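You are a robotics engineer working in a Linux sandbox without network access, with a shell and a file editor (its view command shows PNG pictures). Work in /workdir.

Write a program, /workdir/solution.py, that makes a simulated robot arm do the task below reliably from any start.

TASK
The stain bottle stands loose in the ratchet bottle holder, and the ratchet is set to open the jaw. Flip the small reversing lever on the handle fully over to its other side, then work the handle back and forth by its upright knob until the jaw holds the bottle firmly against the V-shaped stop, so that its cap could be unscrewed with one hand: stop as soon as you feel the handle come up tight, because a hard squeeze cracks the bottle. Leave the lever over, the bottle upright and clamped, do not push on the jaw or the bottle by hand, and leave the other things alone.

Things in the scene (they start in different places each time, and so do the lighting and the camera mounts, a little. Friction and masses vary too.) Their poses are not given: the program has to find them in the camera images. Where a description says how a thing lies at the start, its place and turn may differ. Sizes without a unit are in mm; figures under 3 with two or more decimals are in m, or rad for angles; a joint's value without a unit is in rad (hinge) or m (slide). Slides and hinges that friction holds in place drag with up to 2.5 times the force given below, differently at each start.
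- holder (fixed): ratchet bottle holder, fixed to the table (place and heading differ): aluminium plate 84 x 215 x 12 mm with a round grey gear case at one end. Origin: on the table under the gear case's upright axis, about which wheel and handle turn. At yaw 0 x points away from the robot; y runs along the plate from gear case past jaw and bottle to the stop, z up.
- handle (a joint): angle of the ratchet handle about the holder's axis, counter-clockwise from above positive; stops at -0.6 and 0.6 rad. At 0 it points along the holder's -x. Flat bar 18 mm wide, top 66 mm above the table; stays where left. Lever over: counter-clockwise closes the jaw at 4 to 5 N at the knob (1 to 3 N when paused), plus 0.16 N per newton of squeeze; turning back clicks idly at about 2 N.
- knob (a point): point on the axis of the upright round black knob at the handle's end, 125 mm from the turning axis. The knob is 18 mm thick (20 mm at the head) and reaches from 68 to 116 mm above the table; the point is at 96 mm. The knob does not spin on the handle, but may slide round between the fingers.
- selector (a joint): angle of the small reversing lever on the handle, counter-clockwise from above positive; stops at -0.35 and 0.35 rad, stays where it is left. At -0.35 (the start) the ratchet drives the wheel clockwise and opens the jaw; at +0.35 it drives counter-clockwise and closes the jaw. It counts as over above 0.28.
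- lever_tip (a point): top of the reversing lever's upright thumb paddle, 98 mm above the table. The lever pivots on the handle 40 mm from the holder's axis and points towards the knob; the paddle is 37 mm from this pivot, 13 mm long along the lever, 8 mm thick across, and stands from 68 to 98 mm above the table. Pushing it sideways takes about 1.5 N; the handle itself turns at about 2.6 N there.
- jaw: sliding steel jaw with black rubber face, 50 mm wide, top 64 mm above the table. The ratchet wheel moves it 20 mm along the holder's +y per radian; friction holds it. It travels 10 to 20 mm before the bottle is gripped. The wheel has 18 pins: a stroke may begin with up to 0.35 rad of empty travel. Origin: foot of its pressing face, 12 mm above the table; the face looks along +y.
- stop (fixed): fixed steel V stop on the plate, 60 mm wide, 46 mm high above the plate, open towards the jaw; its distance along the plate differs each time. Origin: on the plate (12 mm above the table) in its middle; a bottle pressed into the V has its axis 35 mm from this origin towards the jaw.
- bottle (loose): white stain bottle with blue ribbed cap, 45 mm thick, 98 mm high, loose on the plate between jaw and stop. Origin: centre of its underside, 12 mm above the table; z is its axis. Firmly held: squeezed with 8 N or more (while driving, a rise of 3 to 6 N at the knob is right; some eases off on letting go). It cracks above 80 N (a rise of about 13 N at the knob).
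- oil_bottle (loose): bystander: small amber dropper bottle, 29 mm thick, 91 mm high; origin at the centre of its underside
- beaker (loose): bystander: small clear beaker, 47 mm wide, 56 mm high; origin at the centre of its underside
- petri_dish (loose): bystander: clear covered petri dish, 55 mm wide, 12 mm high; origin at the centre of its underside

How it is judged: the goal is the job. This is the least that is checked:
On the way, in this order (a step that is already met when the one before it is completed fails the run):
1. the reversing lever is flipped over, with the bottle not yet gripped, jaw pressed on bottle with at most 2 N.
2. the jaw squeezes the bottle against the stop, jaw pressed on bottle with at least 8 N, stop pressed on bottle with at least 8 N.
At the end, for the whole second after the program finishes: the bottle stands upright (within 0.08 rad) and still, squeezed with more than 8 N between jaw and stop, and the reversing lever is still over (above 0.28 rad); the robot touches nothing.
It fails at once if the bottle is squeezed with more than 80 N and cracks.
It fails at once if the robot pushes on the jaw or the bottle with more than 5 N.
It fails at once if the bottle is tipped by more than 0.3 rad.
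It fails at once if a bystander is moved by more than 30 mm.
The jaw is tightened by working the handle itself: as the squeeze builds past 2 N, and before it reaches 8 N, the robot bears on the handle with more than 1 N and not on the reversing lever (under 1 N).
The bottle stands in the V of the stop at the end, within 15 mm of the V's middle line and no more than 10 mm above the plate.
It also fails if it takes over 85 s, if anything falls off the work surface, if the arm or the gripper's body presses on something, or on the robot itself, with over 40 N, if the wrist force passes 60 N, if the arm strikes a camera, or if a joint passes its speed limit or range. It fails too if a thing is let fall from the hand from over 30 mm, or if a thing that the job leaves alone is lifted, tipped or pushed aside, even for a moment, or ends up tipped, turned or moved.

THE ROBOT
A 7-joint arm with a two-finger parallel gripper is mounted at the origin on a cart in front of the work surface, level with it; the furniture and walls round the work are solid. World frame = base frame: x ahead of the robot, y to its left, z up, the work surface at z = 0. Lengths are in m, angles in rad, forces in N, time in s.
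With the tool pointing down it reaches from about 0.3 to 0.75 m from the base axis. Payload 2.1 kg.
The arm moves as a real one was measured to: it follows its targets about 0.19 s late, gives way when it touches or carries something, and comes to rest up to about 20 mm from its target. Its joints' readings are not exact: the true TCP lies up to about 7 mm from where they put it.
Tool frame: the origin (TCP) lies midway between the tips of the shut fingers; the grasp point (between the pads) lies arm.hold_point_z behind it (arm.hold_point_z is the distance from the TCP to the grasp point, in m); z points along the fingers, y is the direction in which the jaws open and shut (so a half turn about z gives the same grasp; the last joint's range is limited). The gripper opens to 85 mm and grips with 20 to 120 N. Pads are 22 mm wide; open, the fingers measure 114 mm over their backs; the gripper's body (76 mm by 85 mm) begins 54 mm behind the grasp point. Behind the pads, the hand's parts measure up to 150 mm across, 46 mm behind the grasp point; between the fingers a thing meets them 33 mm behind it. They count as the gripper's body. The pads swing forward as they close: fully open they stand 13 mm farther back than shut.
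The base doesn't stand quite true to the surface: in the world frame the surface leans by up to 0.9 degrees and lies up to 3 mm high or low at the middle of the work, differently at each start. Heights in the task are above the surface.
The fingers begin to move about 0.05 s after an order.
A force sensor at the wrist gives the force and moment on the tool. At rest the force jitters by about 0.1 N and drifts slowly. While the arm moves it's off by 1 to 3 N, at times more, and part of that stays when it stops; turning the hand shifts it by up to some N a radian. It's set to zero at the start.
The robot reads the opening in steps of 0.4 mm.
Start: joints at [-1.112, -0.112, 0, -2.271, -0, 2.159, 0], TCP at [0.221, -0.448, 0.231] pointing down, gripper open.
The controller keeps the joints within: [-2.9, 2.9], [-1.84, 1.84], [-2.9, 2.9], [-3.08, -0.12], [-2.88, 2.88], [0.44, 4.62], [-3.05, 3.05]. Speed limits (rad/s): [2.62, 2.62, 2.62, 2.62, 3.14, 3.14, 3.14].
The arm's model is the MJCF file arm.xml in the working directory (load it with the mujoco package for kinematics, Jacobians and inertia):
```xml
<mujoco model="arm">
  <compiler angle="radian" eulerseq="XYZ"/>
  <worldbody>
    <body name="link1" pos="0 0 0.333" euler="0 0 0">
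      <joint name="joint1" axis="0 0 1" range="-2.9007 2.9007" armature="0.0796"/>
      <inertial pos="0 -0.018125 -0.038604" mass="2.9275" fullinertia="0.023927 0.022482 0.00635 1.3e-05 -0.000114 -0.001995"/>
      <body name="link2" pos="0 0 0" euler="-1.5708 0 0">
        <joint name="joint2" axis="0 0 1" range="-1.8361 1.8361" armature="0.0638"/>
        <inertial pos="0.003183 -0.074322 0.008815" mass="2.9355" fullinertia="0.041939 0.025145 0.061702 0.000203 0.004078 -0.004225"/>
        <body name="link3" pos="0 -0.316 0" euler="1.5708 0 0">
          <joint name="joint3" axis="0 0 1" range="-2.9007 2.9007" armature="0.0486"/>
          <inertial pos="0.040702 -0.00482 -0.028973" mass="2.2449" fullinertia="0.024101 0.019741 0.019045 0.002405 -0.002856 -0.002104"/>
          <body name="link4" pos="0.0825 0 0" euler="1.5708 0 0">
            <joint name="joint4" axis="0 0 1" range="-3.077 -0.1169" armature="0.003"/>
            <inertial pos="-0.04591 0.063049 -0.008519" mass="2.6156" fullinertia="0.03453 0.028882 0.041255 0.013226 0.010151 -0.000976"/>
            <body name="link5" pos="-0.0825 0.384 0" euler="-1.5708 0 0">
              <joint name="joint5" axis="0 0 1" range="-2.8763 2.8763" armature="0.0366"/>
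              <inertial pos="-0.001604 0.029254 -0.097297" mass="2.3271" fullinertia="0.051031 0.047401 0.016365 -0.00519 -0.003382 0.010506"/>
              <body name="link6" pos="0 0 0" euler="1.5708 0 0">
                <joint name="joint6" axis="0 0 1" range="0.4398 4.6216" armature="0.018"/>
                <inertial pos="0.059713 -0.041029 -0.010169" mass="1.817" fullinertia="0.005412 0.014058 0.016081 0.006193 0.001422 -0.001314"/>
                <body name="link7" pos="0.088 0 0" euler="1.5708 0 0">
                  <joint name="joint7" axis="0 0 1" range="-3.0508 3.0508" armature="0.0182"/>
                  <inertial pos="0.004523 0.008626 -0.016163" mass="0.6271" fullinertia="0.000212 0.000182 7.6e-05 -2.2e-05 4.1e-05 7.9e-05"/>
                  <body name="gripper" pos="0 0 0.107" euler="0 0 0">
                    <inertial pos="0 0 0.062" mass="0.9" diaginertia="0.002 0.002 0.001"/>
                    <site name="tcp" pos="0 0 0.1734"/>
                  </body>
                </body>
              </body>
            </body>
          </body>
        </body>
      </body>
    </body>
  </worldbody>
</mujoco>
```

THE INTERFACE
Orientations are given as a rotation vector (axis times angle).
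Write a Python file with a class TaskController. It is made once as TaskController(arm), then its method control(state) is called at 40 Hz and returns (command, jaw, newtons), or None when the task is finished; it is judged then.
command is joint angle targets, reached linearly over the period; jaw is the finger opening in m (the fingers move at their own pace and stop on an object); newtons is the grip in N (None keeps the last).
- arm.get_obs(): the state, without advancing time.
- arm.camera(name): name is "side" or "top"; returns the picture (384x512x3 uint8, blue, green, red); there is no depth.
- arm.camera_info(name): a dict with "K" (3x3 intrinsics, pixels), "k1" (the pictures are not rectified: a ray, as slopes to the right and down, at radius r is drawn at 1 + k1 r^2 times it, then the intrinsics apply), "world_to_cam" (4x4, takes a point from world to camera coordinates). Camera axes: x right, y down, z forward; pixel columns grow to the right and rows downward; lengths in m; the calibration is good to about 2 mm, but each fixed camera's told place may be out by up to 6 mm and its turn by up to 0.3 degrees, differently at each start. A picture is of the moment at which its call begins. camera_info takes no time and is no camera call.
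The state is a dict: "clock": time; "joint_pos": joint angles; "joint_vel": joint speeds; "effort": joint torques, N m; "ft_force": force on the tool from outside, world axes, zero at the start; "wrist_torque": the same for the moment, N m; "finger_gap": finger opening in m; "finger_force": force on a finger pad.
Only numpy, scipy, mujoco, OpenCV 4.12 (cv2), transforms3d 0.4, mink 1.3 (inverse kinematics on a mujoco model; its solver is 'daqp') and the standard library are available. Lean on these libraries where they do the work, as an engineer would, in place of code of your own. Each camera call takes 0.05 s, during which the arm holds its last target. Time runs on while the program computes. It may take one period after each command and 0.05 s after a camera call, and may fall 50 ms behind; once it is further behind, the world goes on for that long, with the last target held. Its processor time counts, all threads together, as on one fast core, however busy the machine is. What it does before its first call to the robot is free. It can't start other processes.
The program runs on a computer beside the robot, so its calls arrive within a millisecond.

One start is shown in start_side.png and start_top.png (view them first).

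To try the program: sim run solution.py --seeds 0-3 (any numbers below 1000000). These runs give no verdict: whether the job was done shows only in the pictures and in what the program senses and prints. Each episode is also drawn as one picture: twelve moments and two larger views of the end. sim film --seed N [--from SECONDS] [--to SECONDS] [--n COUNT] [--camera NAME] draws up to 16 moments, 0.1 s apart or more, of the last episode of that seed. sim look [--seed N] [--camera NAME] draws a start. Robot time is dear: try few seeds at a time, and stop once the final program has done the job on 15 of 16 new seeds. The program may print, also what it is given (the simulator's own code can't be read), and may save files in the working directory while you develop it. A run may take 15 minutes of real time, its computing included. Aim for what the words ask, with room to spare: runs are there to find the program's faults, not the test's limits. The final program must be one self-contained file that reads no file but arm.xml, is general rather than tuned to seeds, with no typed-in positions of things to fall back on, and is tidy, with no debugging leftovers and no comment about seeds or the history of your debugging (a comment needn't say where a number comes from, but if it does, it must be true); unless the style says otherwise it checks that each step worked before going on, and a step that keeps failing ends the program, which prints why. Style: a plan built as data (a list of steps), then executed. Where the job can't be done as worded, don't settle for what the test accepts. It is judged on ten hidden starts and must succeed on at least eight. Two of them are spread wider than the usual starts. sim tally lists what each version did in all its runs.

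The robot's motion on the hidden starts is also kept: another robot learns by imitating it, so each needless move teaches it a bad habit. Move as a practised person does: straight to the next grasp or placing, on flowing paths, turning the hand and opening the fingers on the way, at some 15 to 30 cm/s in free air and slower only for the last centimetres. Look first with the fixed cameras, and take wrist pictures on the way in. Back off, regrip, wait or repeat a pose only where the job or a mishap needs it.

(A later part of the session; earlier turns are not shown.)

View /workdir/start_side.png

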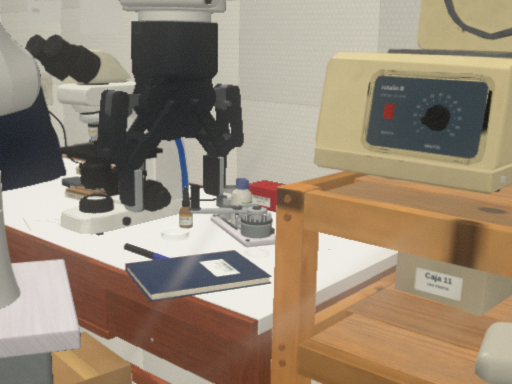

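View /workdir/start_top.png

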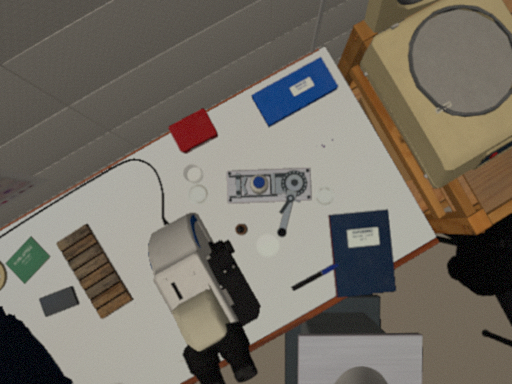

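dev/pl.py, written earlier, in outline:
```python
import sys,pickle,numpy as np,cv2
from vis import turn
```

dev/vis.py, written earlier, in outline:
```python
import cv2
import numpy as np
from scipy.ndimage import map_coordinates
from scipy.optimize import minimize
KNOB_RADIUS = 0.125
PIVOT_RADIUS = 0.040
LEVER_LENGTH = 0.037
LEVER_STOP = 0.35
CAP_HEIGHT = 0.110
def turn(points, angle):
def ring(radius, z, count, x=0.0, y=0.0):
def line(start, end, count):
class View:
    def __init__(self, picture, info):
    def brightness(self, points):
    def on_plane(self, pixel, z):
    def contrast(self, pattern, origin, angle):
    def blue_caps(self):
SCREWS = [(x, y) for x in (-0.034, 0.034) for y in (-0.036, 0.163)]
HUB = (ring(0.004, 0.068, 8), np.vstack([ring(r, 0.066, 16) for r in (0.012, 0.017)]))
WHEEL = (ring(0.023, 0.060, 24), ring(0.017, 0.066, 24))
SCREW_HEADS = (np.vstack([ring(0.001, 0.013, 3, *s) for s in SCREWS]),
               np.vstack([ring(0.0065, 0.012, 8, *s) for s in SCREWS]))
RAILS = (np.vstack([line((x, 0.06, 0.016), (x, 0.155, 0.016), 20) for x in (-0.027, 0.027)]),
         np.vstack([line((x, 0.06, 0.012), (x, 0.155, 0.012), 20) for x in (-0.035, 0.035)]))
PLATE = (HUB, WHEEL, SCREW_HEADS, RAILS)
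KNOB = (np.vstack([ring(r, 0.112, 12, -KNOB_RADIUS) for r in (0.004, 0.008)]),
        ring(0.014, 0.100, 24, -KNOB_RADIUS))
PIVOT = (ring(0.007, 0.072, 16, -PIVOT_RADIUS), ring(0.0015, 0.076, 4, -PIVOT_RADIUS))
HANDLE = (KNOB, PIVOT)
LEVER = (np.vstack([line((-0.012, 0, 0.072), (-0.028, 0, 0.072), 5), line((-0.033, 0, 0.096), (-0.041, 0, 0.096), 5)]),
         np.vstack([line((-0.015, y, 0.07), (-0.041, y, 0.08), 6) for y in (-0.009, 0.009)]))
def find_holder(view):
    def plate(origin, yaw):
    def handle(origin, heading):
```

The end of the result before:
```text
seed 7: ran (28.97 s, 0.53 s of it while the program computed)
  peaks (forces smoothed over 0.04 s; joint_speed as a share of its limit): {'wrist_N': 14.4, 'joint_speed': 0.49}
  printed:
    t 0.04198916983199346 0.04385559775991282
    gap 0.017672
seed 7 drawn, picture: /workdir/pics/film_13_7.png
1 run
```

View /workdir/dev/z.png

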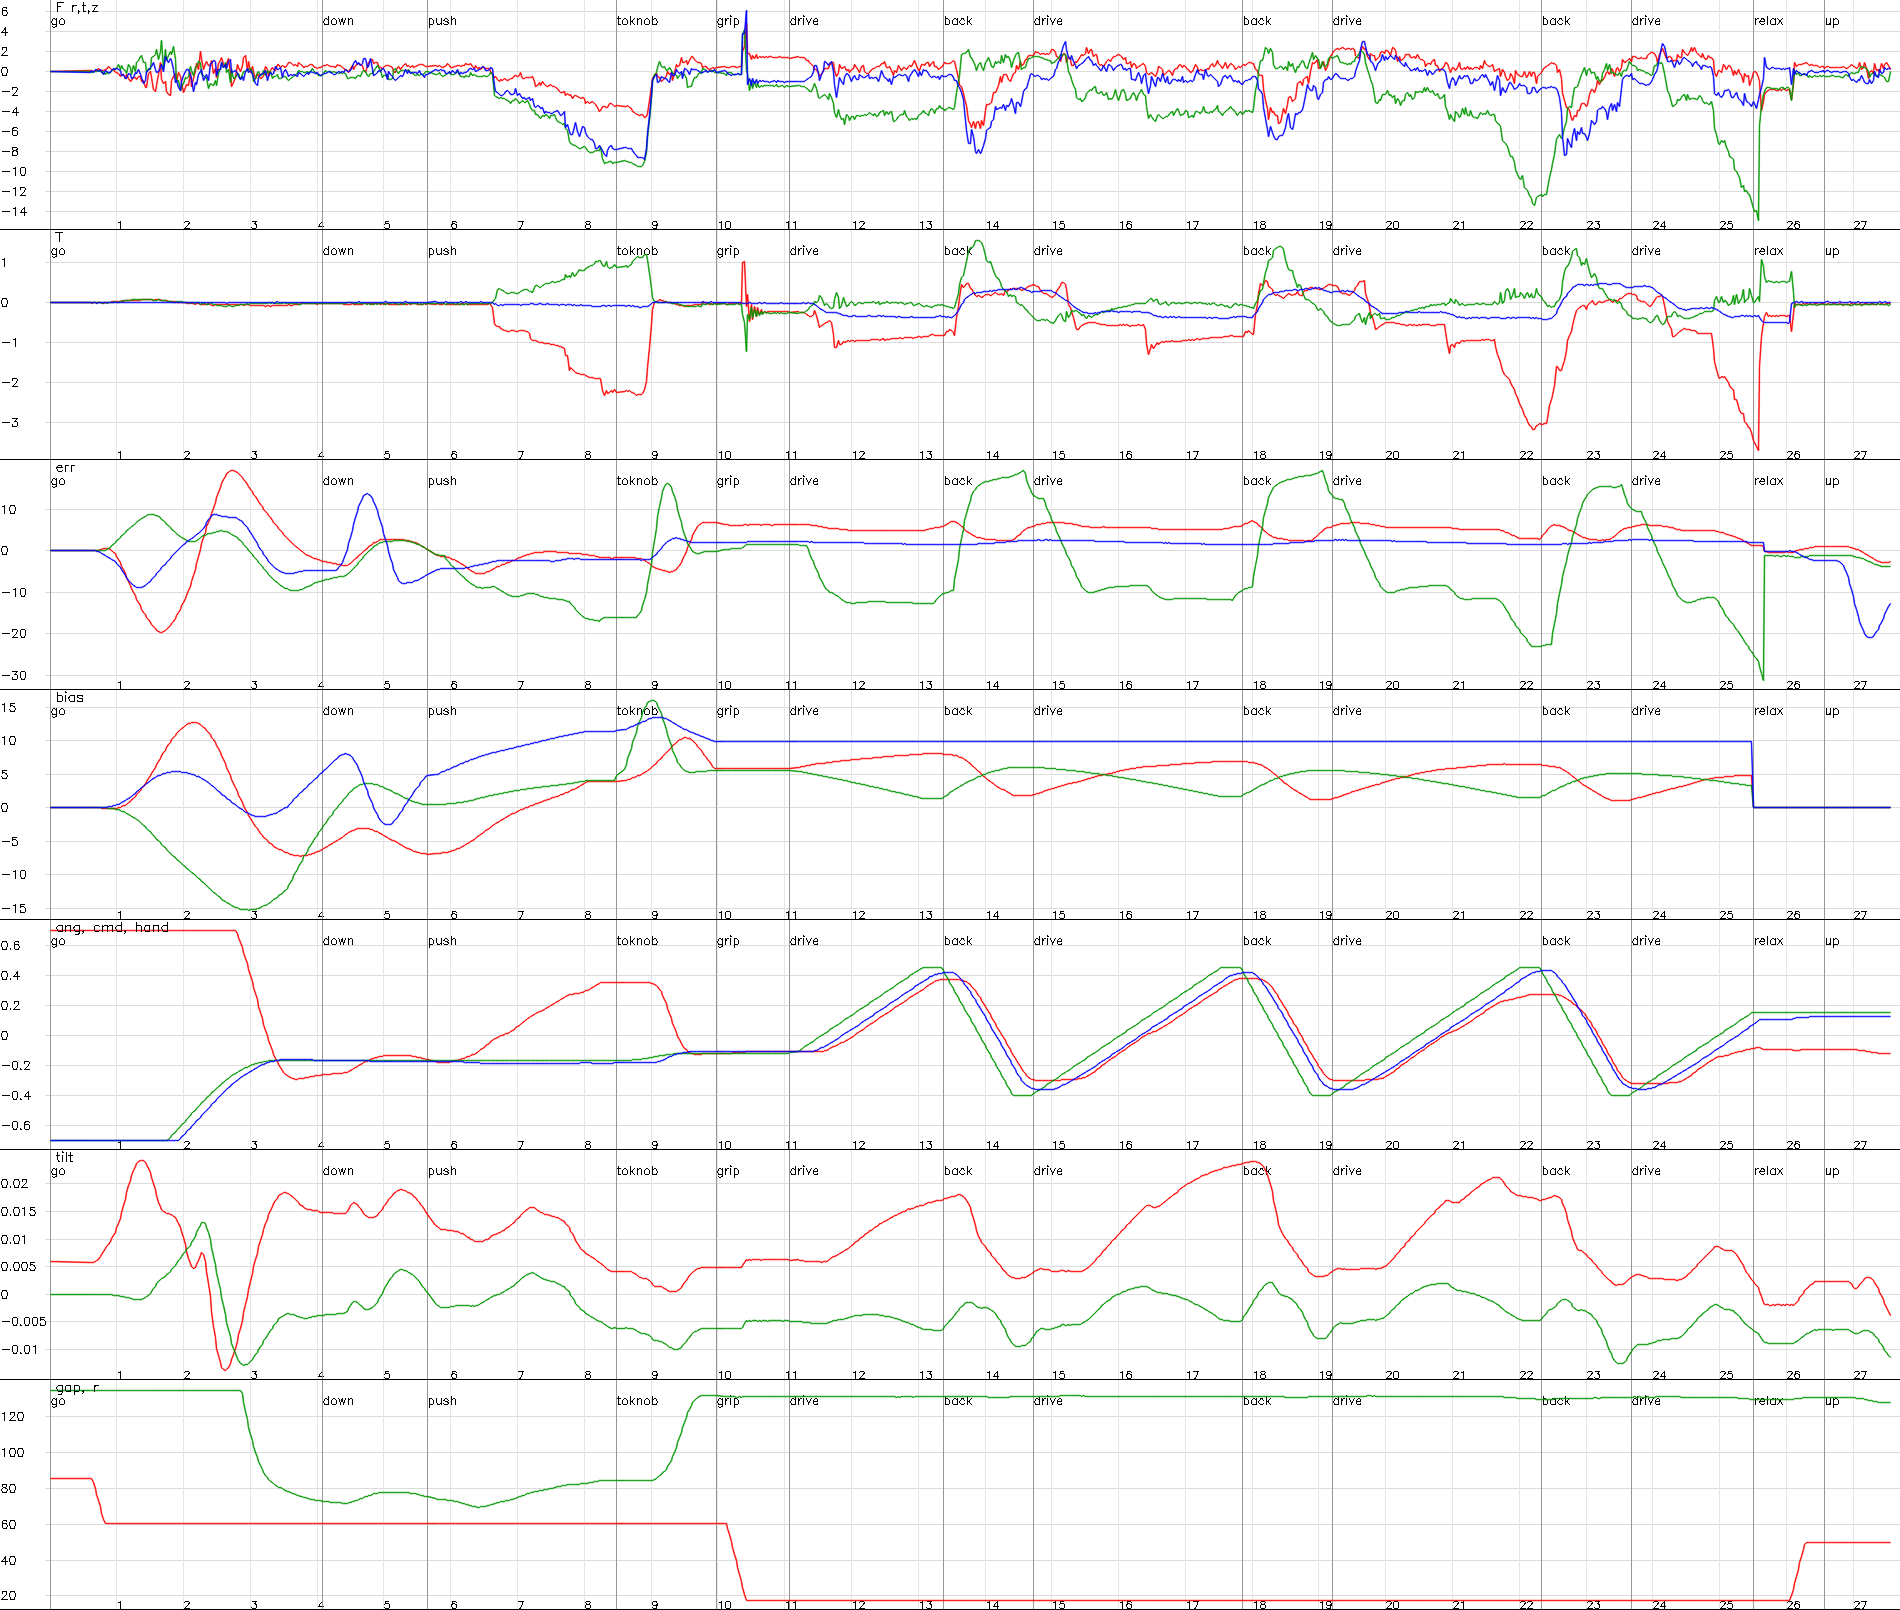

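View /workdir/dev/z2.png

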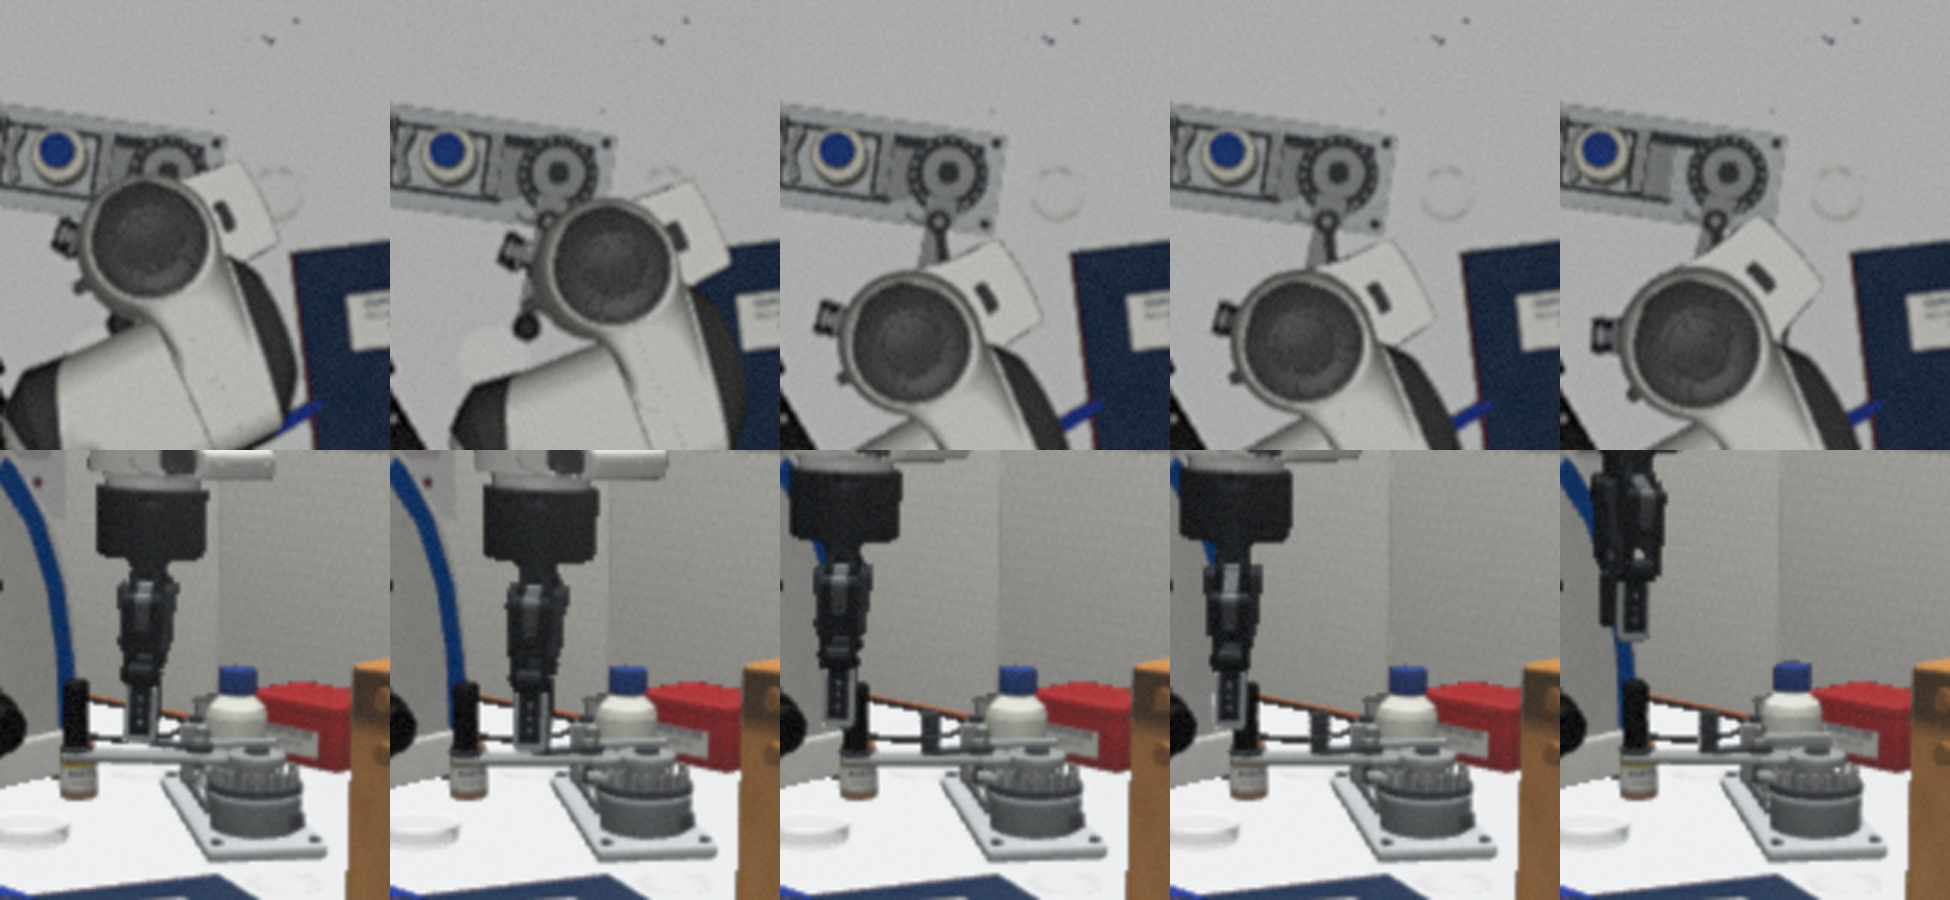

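```bash
cd /workdir/dev; cat > idn.py <<'E'
import pickle,numpy as np,mujoco,cv2,sys
from pl import plot
np.set_printoptions(precision=4,suppress=True,linewidth=200)
m=mujoco.MjModel.from_xml_path('../arm.xml');d=mujoco.MjData(m)
log,_,f=pickle.load(open('e0.pkl','rb'));G=lambda k:np.array([l[k] for l in log])
t=G('clock');q=G('joint_pos');qc=G('qc');F=G('ft_force');T=G('wrist_torque');v=np.gradient(q,t,axis=0);a=np.gradient(v,t,axis=0)
tau=[];gr=[]
for i in range(len(t)):
    d.qpos[:]=q[i];mujoco.mj_forward(m,d);jp=np.zeros((3,7));jr=jp.copy();mujoco.mj_jac(m,d,jp,jr,d.site_xpos[0]+[0,0,.1734],m.nbody-1);tau.append(jp.T@F[i]+jr.T@T[i]);gr.append(d.qfrc_bias.copy())
tau=np.array(tau);gr=np.array(gr);rows=[]
for j in range(7):
  best=None
  for dl in range(1,6):
    e=np.r_[[qc[0,j]]*dl,qc[:-dl,j]]-q[:,j];k=(abs(v[:,j])>.008)&(t<25)
    A=np.c_[v[:,j],np.sign(v[:,j]),np.ones(len(t)),-tau[:,j],a[:,j]]
    if k.sum()<10: continue
    c=np.linalg.lstsq(A[k],e[k],rcond=None)[0];r=(A@c-e)[k].std()
    if dl==1: print(j,dl,c,r,k.sum());rows.append((f'j{j}',np.c_[e-A[:,[0,3,4]]@c[[0,3,4]],v[:,j]*.02]))
    if best is None or r<best[0]:best=(r,dl,c)
  print('   ',best)
cv2.imwrite('z.png',plot(rows,t,[]))
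for i in range(0,len(t),60): print(round(t[i],1),log[i]['tag'],F[i],T[i])
E
python idn.py
```

View /workdir/dev/z.png

View /workdir/pics/film_13_7.png

```text
0 1 [ 0.1857  0.0095 -0.006   0.008   0.0095] 0.0038033911477125845 649
    (np.float64(0.002912401661724438), 4, array([ 0.1128,  0.0092, -0.0061,  0.0077, -0.0008]))
1 1 [ 0.2239  0.0257 -0.0188  0.0093  0.0268] 0.008759771704632319 655
    (np.float64(0.007935925134151934), 4, array([ 0.1667,  0.0229, -0.0206,  0.0084,  0.0119]))
2 1 [ 0.181   0.0047 -0.0034 -0.002   0.0197] 0.007483565508809715 162
    (np.float64(0.006989490215656613), 5, array([ 0.113 ,  0.0053, -0.0034, -0.0019,  0.0146]))
3 1 [ 0.2208  0.0178 -0.0023  0.0104  0.0232] 0.008092265018276814 697
    (np.float64(0.0068771367031899575), 4, array([ 0.1623,  0.0157, -0.0031,  0.0105,  0.01  ]))
4 1 [ 0.1753  0.011  -0.0052  0.0125  0.0056] 0.002062133945769323 38
    (np.float64(0.0019689141471663594), 5, array([ 0.0906,  0.0112, -0.0054,  0.0116, -0.0007]))
5 1 [ 0.1796  0.016  -0.0161  0.0097  0.0167] 0.008903544841830717 278
    (np.float64(0.008226373361758082), 5, array([ 0.0981,  0.0165, -0.0165,  0.0081,  0.0068]))
6 1 [ 0.1945  0.0239 -0.0013  0.0528  0.0146] 0.009496209939111978 693
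    (np.float64(0.0054986161370751485), 4, array([ 0.1168,  0.0225, -0.0005,  0.0684,  0.0034]))
0.0 go [0. 0. 0.] [-0.0055  0.0037  0.01  ]
2.1 go [ 1.3493 -0.5211  0.192 ] [ 0.0216 -0.0071  0.0031]
3.6 go [-0.6373  1.1425 -0.4569] [0.0612 0.0004 0.0012]
5.1 down [-0.3939  0.903   0.0168] [ 0.0518 -0.0032  0.0018]
6.7 push [ 1.1847  2.1789 -1.9653] [ 0.5046 -0.2843 -0.0281]
8.2 push [ 5.6205  6.3774 -7.7154] [ 1.4758 -1.5802 -0.0903]
9.8 toknob [-0.5241 -0.2145 -0.0224] [0.0133 0.0302 0.0175]
11.5 drive [0.101  1.643  0.6732] [ 0.308  -0.0655 -0.0836]
13.0 drive [-1.8735  4.4712 -0.0694] [ 0.8243  0.2844 -0.3691]
14.5 back [-1.5461 -1.259  -3.0242] [-0.3024  0.1818  0.3403]
16.0 drive [-1.254   2.5276  0.5179] [ 0.5781  0.0514 -0.2302]
17.5 drive [-2.0711  2.9646 -0.9995] [ 0.8128  0.3164 -0.3842]
19.0 back [-1.7883 -0.4818 -2.6588] [-0.2148  0.3257  0.3567]
20.5 drive [-1.3764  2.2888  0.4544] [ 0.5821  0.0724 -0.2397]
22.0 drive [-2.6755  9.9289 -1.5641] [ 2.3318  0.5266 -0.3743]
23.5 back [-0.1446  0.5581 -3.0959] [-0.0064  0.0423  0.4753]
25.0 drive [ 0.9626  7.0695 -2.0389] [ 1.8248 -0.3009 -0.1872]
26.5 relax [-0.5374  0.4467 -0.0281] [0.0412 0.0371 0.0121]
```

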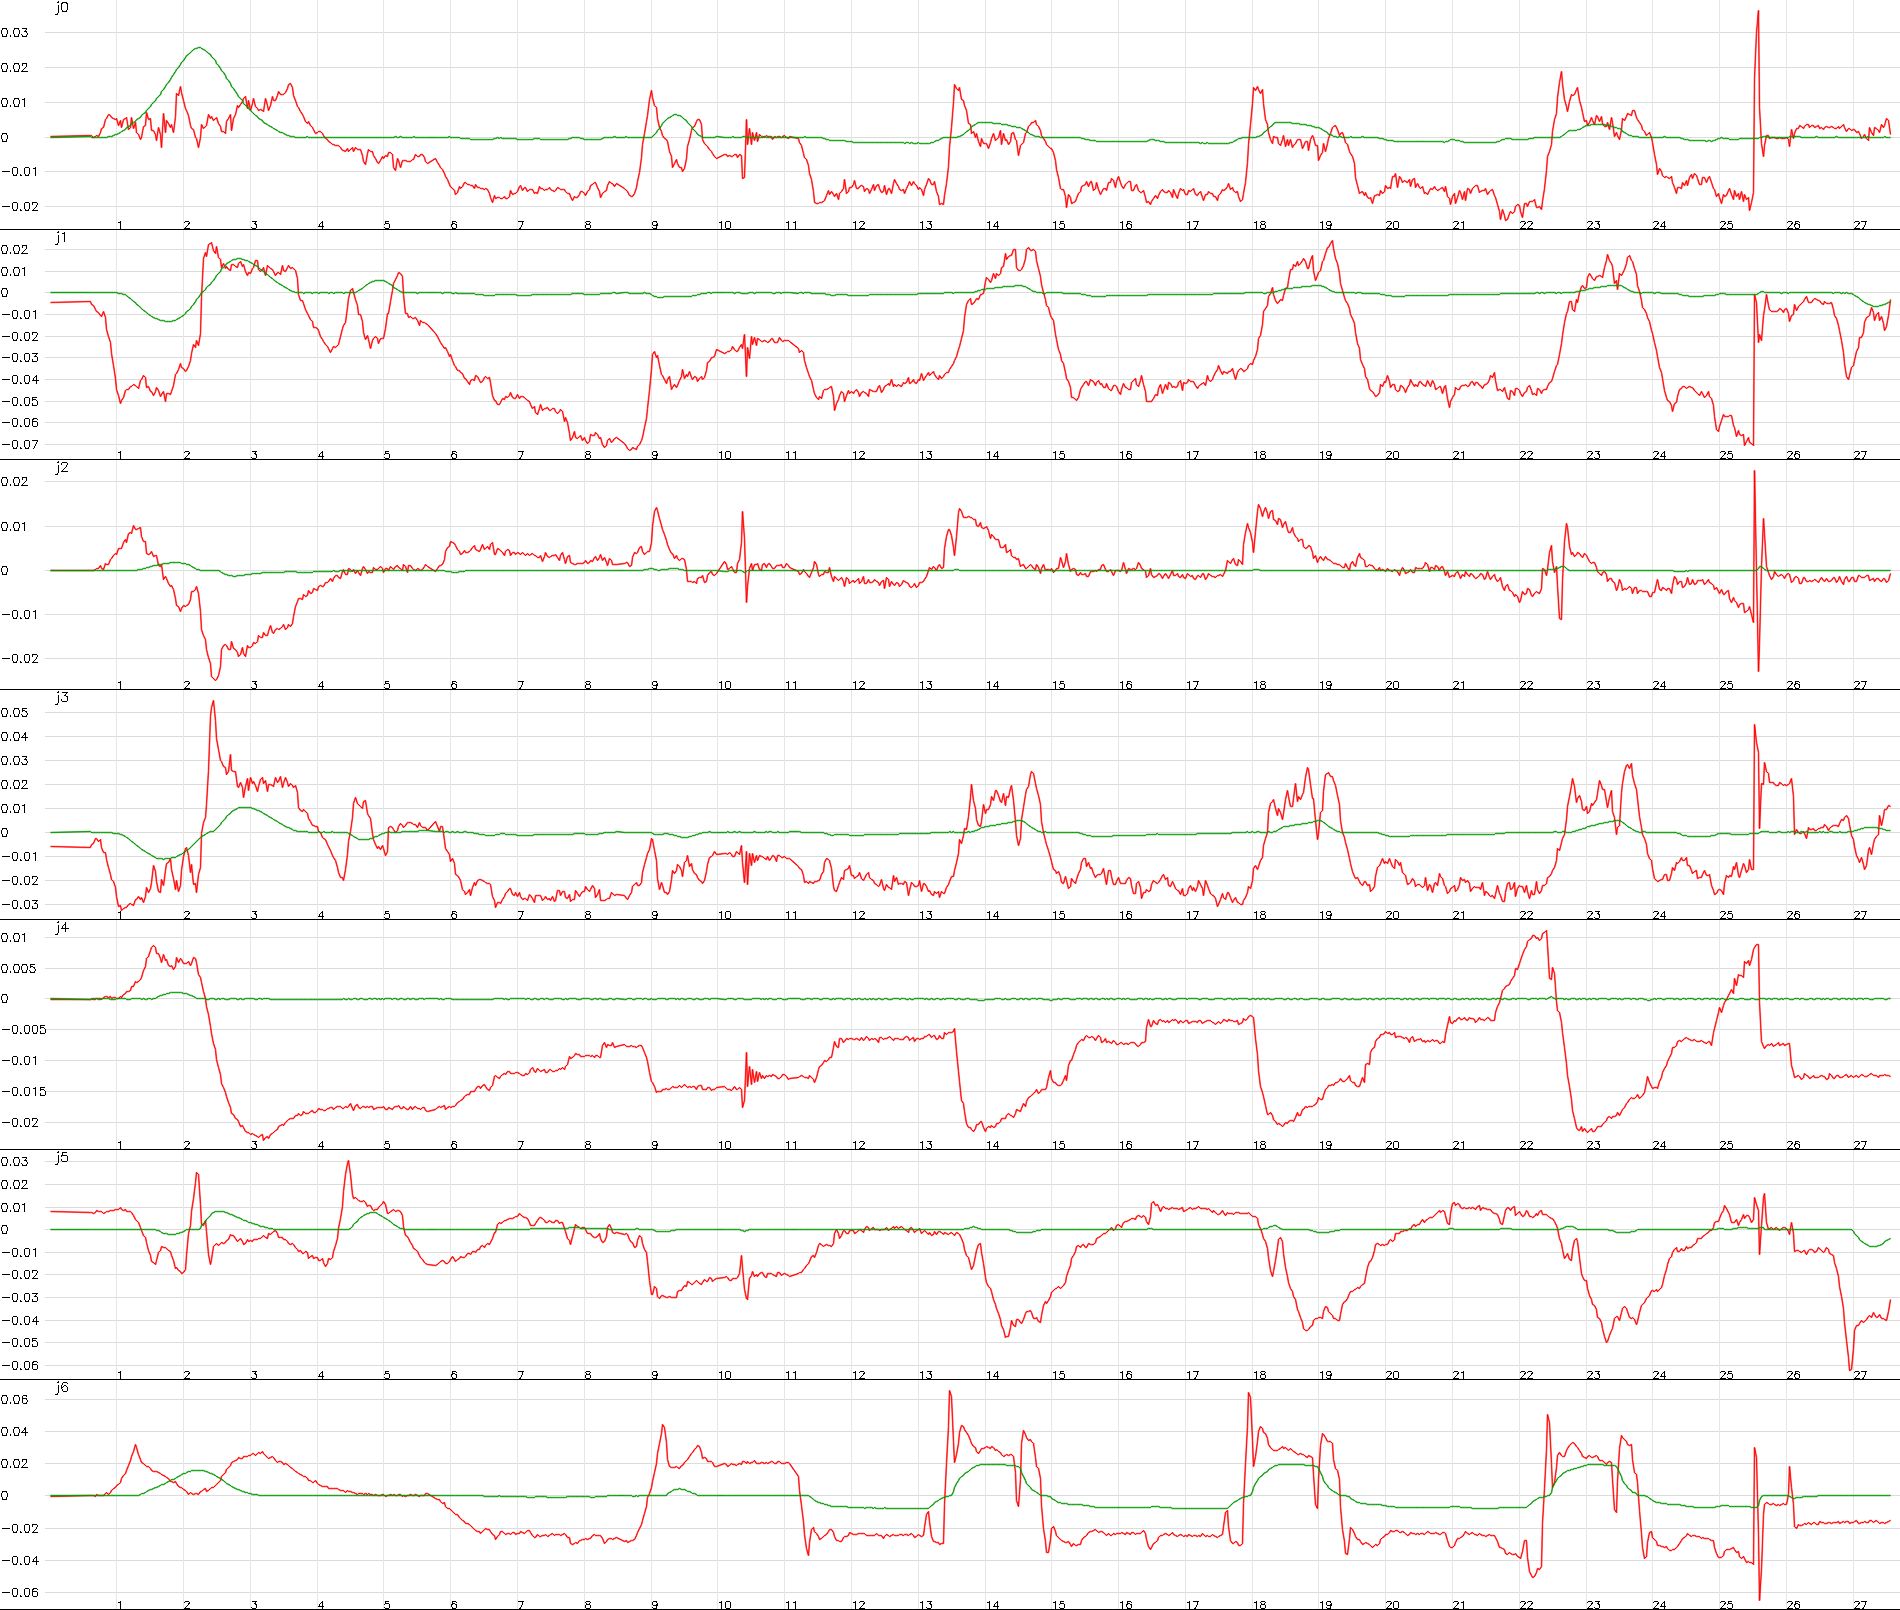

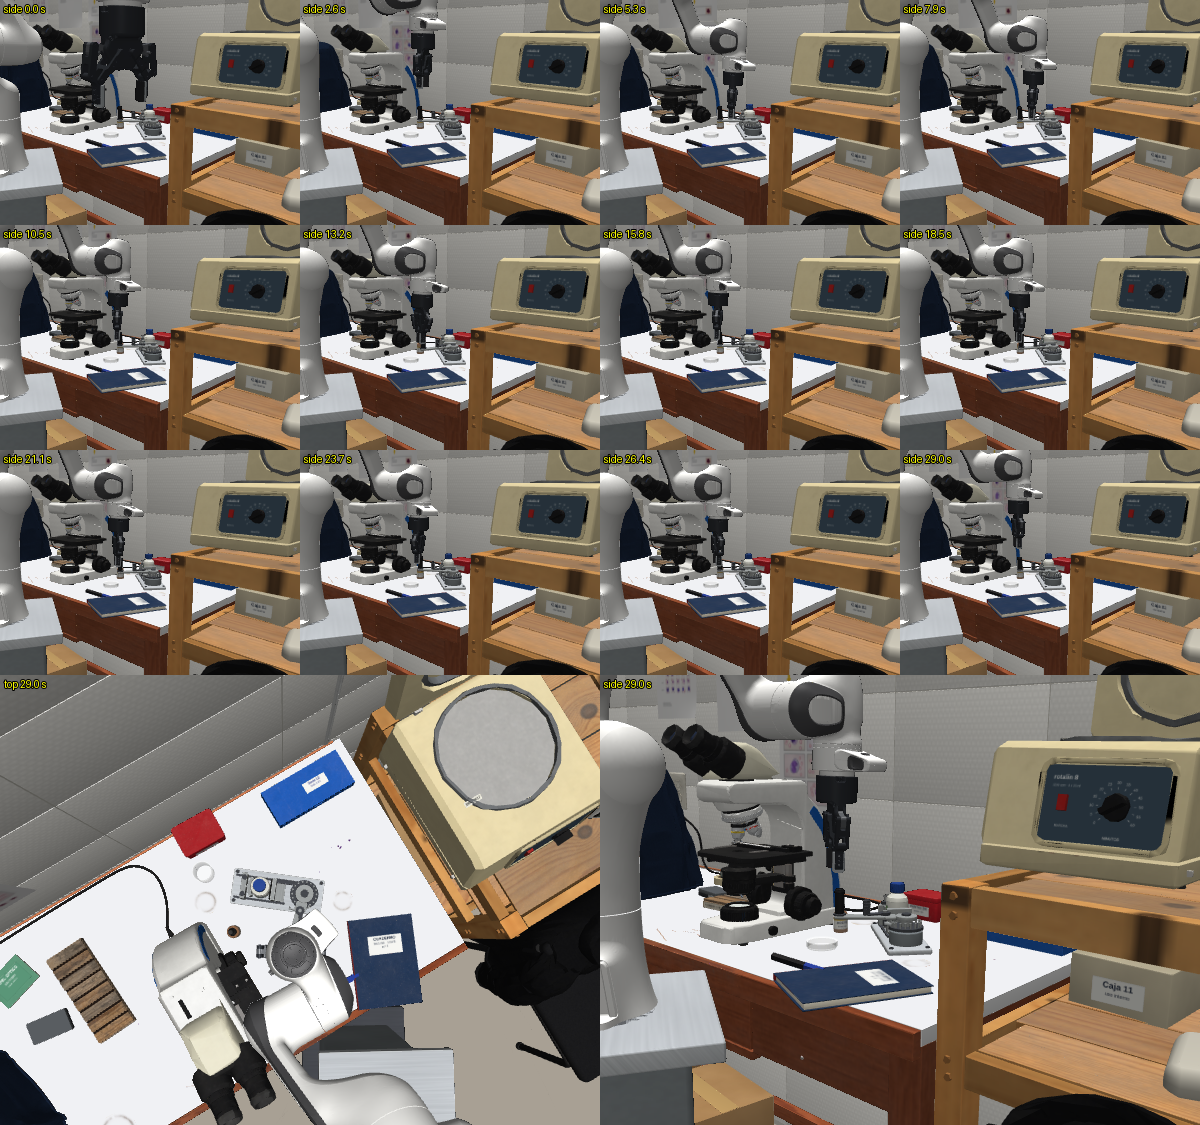

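```bash
cd /workdir/dev; cat > idn2.py <<'E'
import pickle,numpy as np,mujoco,cv2,sys
from pl import plot
from vis import turn
np.set_printoptions(precision=3,suppress=True,linewidth=200)
m=mujoco.MjModel.from_xml_path('../arm.xml');d=mujoco.MjData(m)
log,_,f=pickle.load(open('e0.pkl','rb'));G=lambda k:np.array([l[k] for l in log])
t=G('clock');q=G('joint_pos');qc=G('qc');F=G('ft_force');T=G('wrist_torque');v=G('joint_vel');a=np.gradient(v,t,axis=0);eff=G('effort')
J=[];gr=[];tau=[];Ma=[]
for i in range(len(t)):
    d.qpos[:]=q[i];mujoco.mj_forward(m,d);jp=np.zeros((3,7));jr=jp.copy();mujoco.mj_jac(m,d,jp,jr,d.site_xpos[0]+[0,0,.1734],m.nbody-1);J.append(np.vstack([jp,jr]));gr.append(d.qfrc_bias.copy())
    mujoco.mj_jac(m,d,jp,jr,d.site_xpos[0]+[0,0,.22],m.nbody-1);tau.append(jp.T@F[i]+jr.T@T[i]);x=np.zeros(7);mujoco.mj_mulM(m,d,x,a[i]);Ma.append(x)
J=np.array(J);gr=np.array(gr);tau=np.array(tau);Ma=np.array(Ma);y=eff-gr
for dl in range(1,6):
    e=np.vstack([qc[:1]]*dl+[qc[:-dl]])-q;A=[]
    for s in (e,-v):
        for j in range(7): z=np.zeros_like(e);z[:,j]=s[:,j];A.append(z)
        for sl in(slice(0,3),slice(3,6)): A.append(np.einsum('nij,nik,nk->nj',J[:,sl],J[:,sl],s))
    for j in range(7): z=np.zeros_like(e);z[:,j]=1;A.append(z)
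    A=np.stack(A,-1);c=np.linalg.lstsq(A.reshape(-1,25),y.ravel(),rcond=None)[0];print(dl,c[:9],c[9:18],c[18:],(A@c-y).std(0))
rows=[(f'j{j}',np.c_[y[:,j],(y+tau-Ma)[:,j],np.tanh(v[:,j]*50)*.5]) for j in (0,1,3,5,6)]
o,yaw=f[:2];p=G('p');ang=np.arctan2(*(o-p)[:,[1,0]].T)
loc=lambda V:np.array([turn(v,-h)*[-1,-1,1] for v,h in zip(V,ang)]);Fl=loc(F);Tl=loc(T)
rows.append(('E',np.c_[-Fl[:,1]-Tl[:,2]/.125,-Tl[:,0]/.22-Tl[:,2]/.125]));rows.append(('diff',np.c_[Fl[:,1]-Tl[:,0]/.22]))
k=(t>6.5)&(t<9);print(np.linalg.lstsq(np.c_[Fl[k,1],np.ones(k.sum())],Tl[k,0],rcond=None)[0])
k=(t>11)&(t<25);print(np.linalg.lstsq(np.c_[Fl[k,1],np.ones(k.sum())],Tl[k,0],rcond=None)[0])
cv2.imwrite('z.png',plot(rows,t,[]))
E
python idn2.py
```

View /workdir/dev/z.png

```text
1 [ 40.232  23.657  26.504  25.282  31.966  18.956   3.083 270.338  13.977] [ 8.189  6.055 10.59   6.449  6.903  2.391 -0.318 37.337  3.336] [-0.506 -0.742 -0.474 -0.038 -0.063 -0.075 -0.088] [0.559 0.363 0.389 0.424 0.176 0.114 0.274]
2 [ 42.705  26.296  30.138  26.534  32.753  21.219   6.713 314.204  14.735] [ 7.62   6.477  8.467  6.62   5.473  2.516  0.607 39.484  2.974] [-0.369 -0.519 -0.375 -0.093 -0.043 -0.065 -0.035] [0.413 0.276 0.315 0.307 0.113 0.082 0.195]
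3 [ 42.632  28.778  36.771  26.857  33.914  23.491   9.374 357.133  15.06 ] [ 6.521  6.738  6.552  6.457  3.862  2.507  1.124 39.263  2.511] [-0.268 -0.309 -0.279 -0.151 -0.023 -0.051  0.003] [0.251 0.177 0.225 0.185 0.055 0.048 0.1  ]
4 [ 40.105  30.759  49.059  26.249  35.237  25.592   9.784 394.85   15.036] [ 5.129  6.762  5.824  6.003  2.237  2.325  1.054 35.846  1.996] [-0.211 -0.135 -0.204 -0.208 -0.005 -0.036  0.014] [0.04  0.076 0.042 0.09  0.013 0.019 0.012]
5 [ 36.971  31.394  46.719  25.554  35.811  26.309   7.977 409.582  15.311] [ 3.625  6.295 -0.588  5.234  0.922  1.787  0.513 28.702  1.65 ] [-0.22  -0.075 -0.158 -0.231  0.006 -0.033 -0.003] [0.231 0.167 0.205 0.183 0.044 0.04  0.087]
[0.238 0.04 ]
[0.244 0.046]
```

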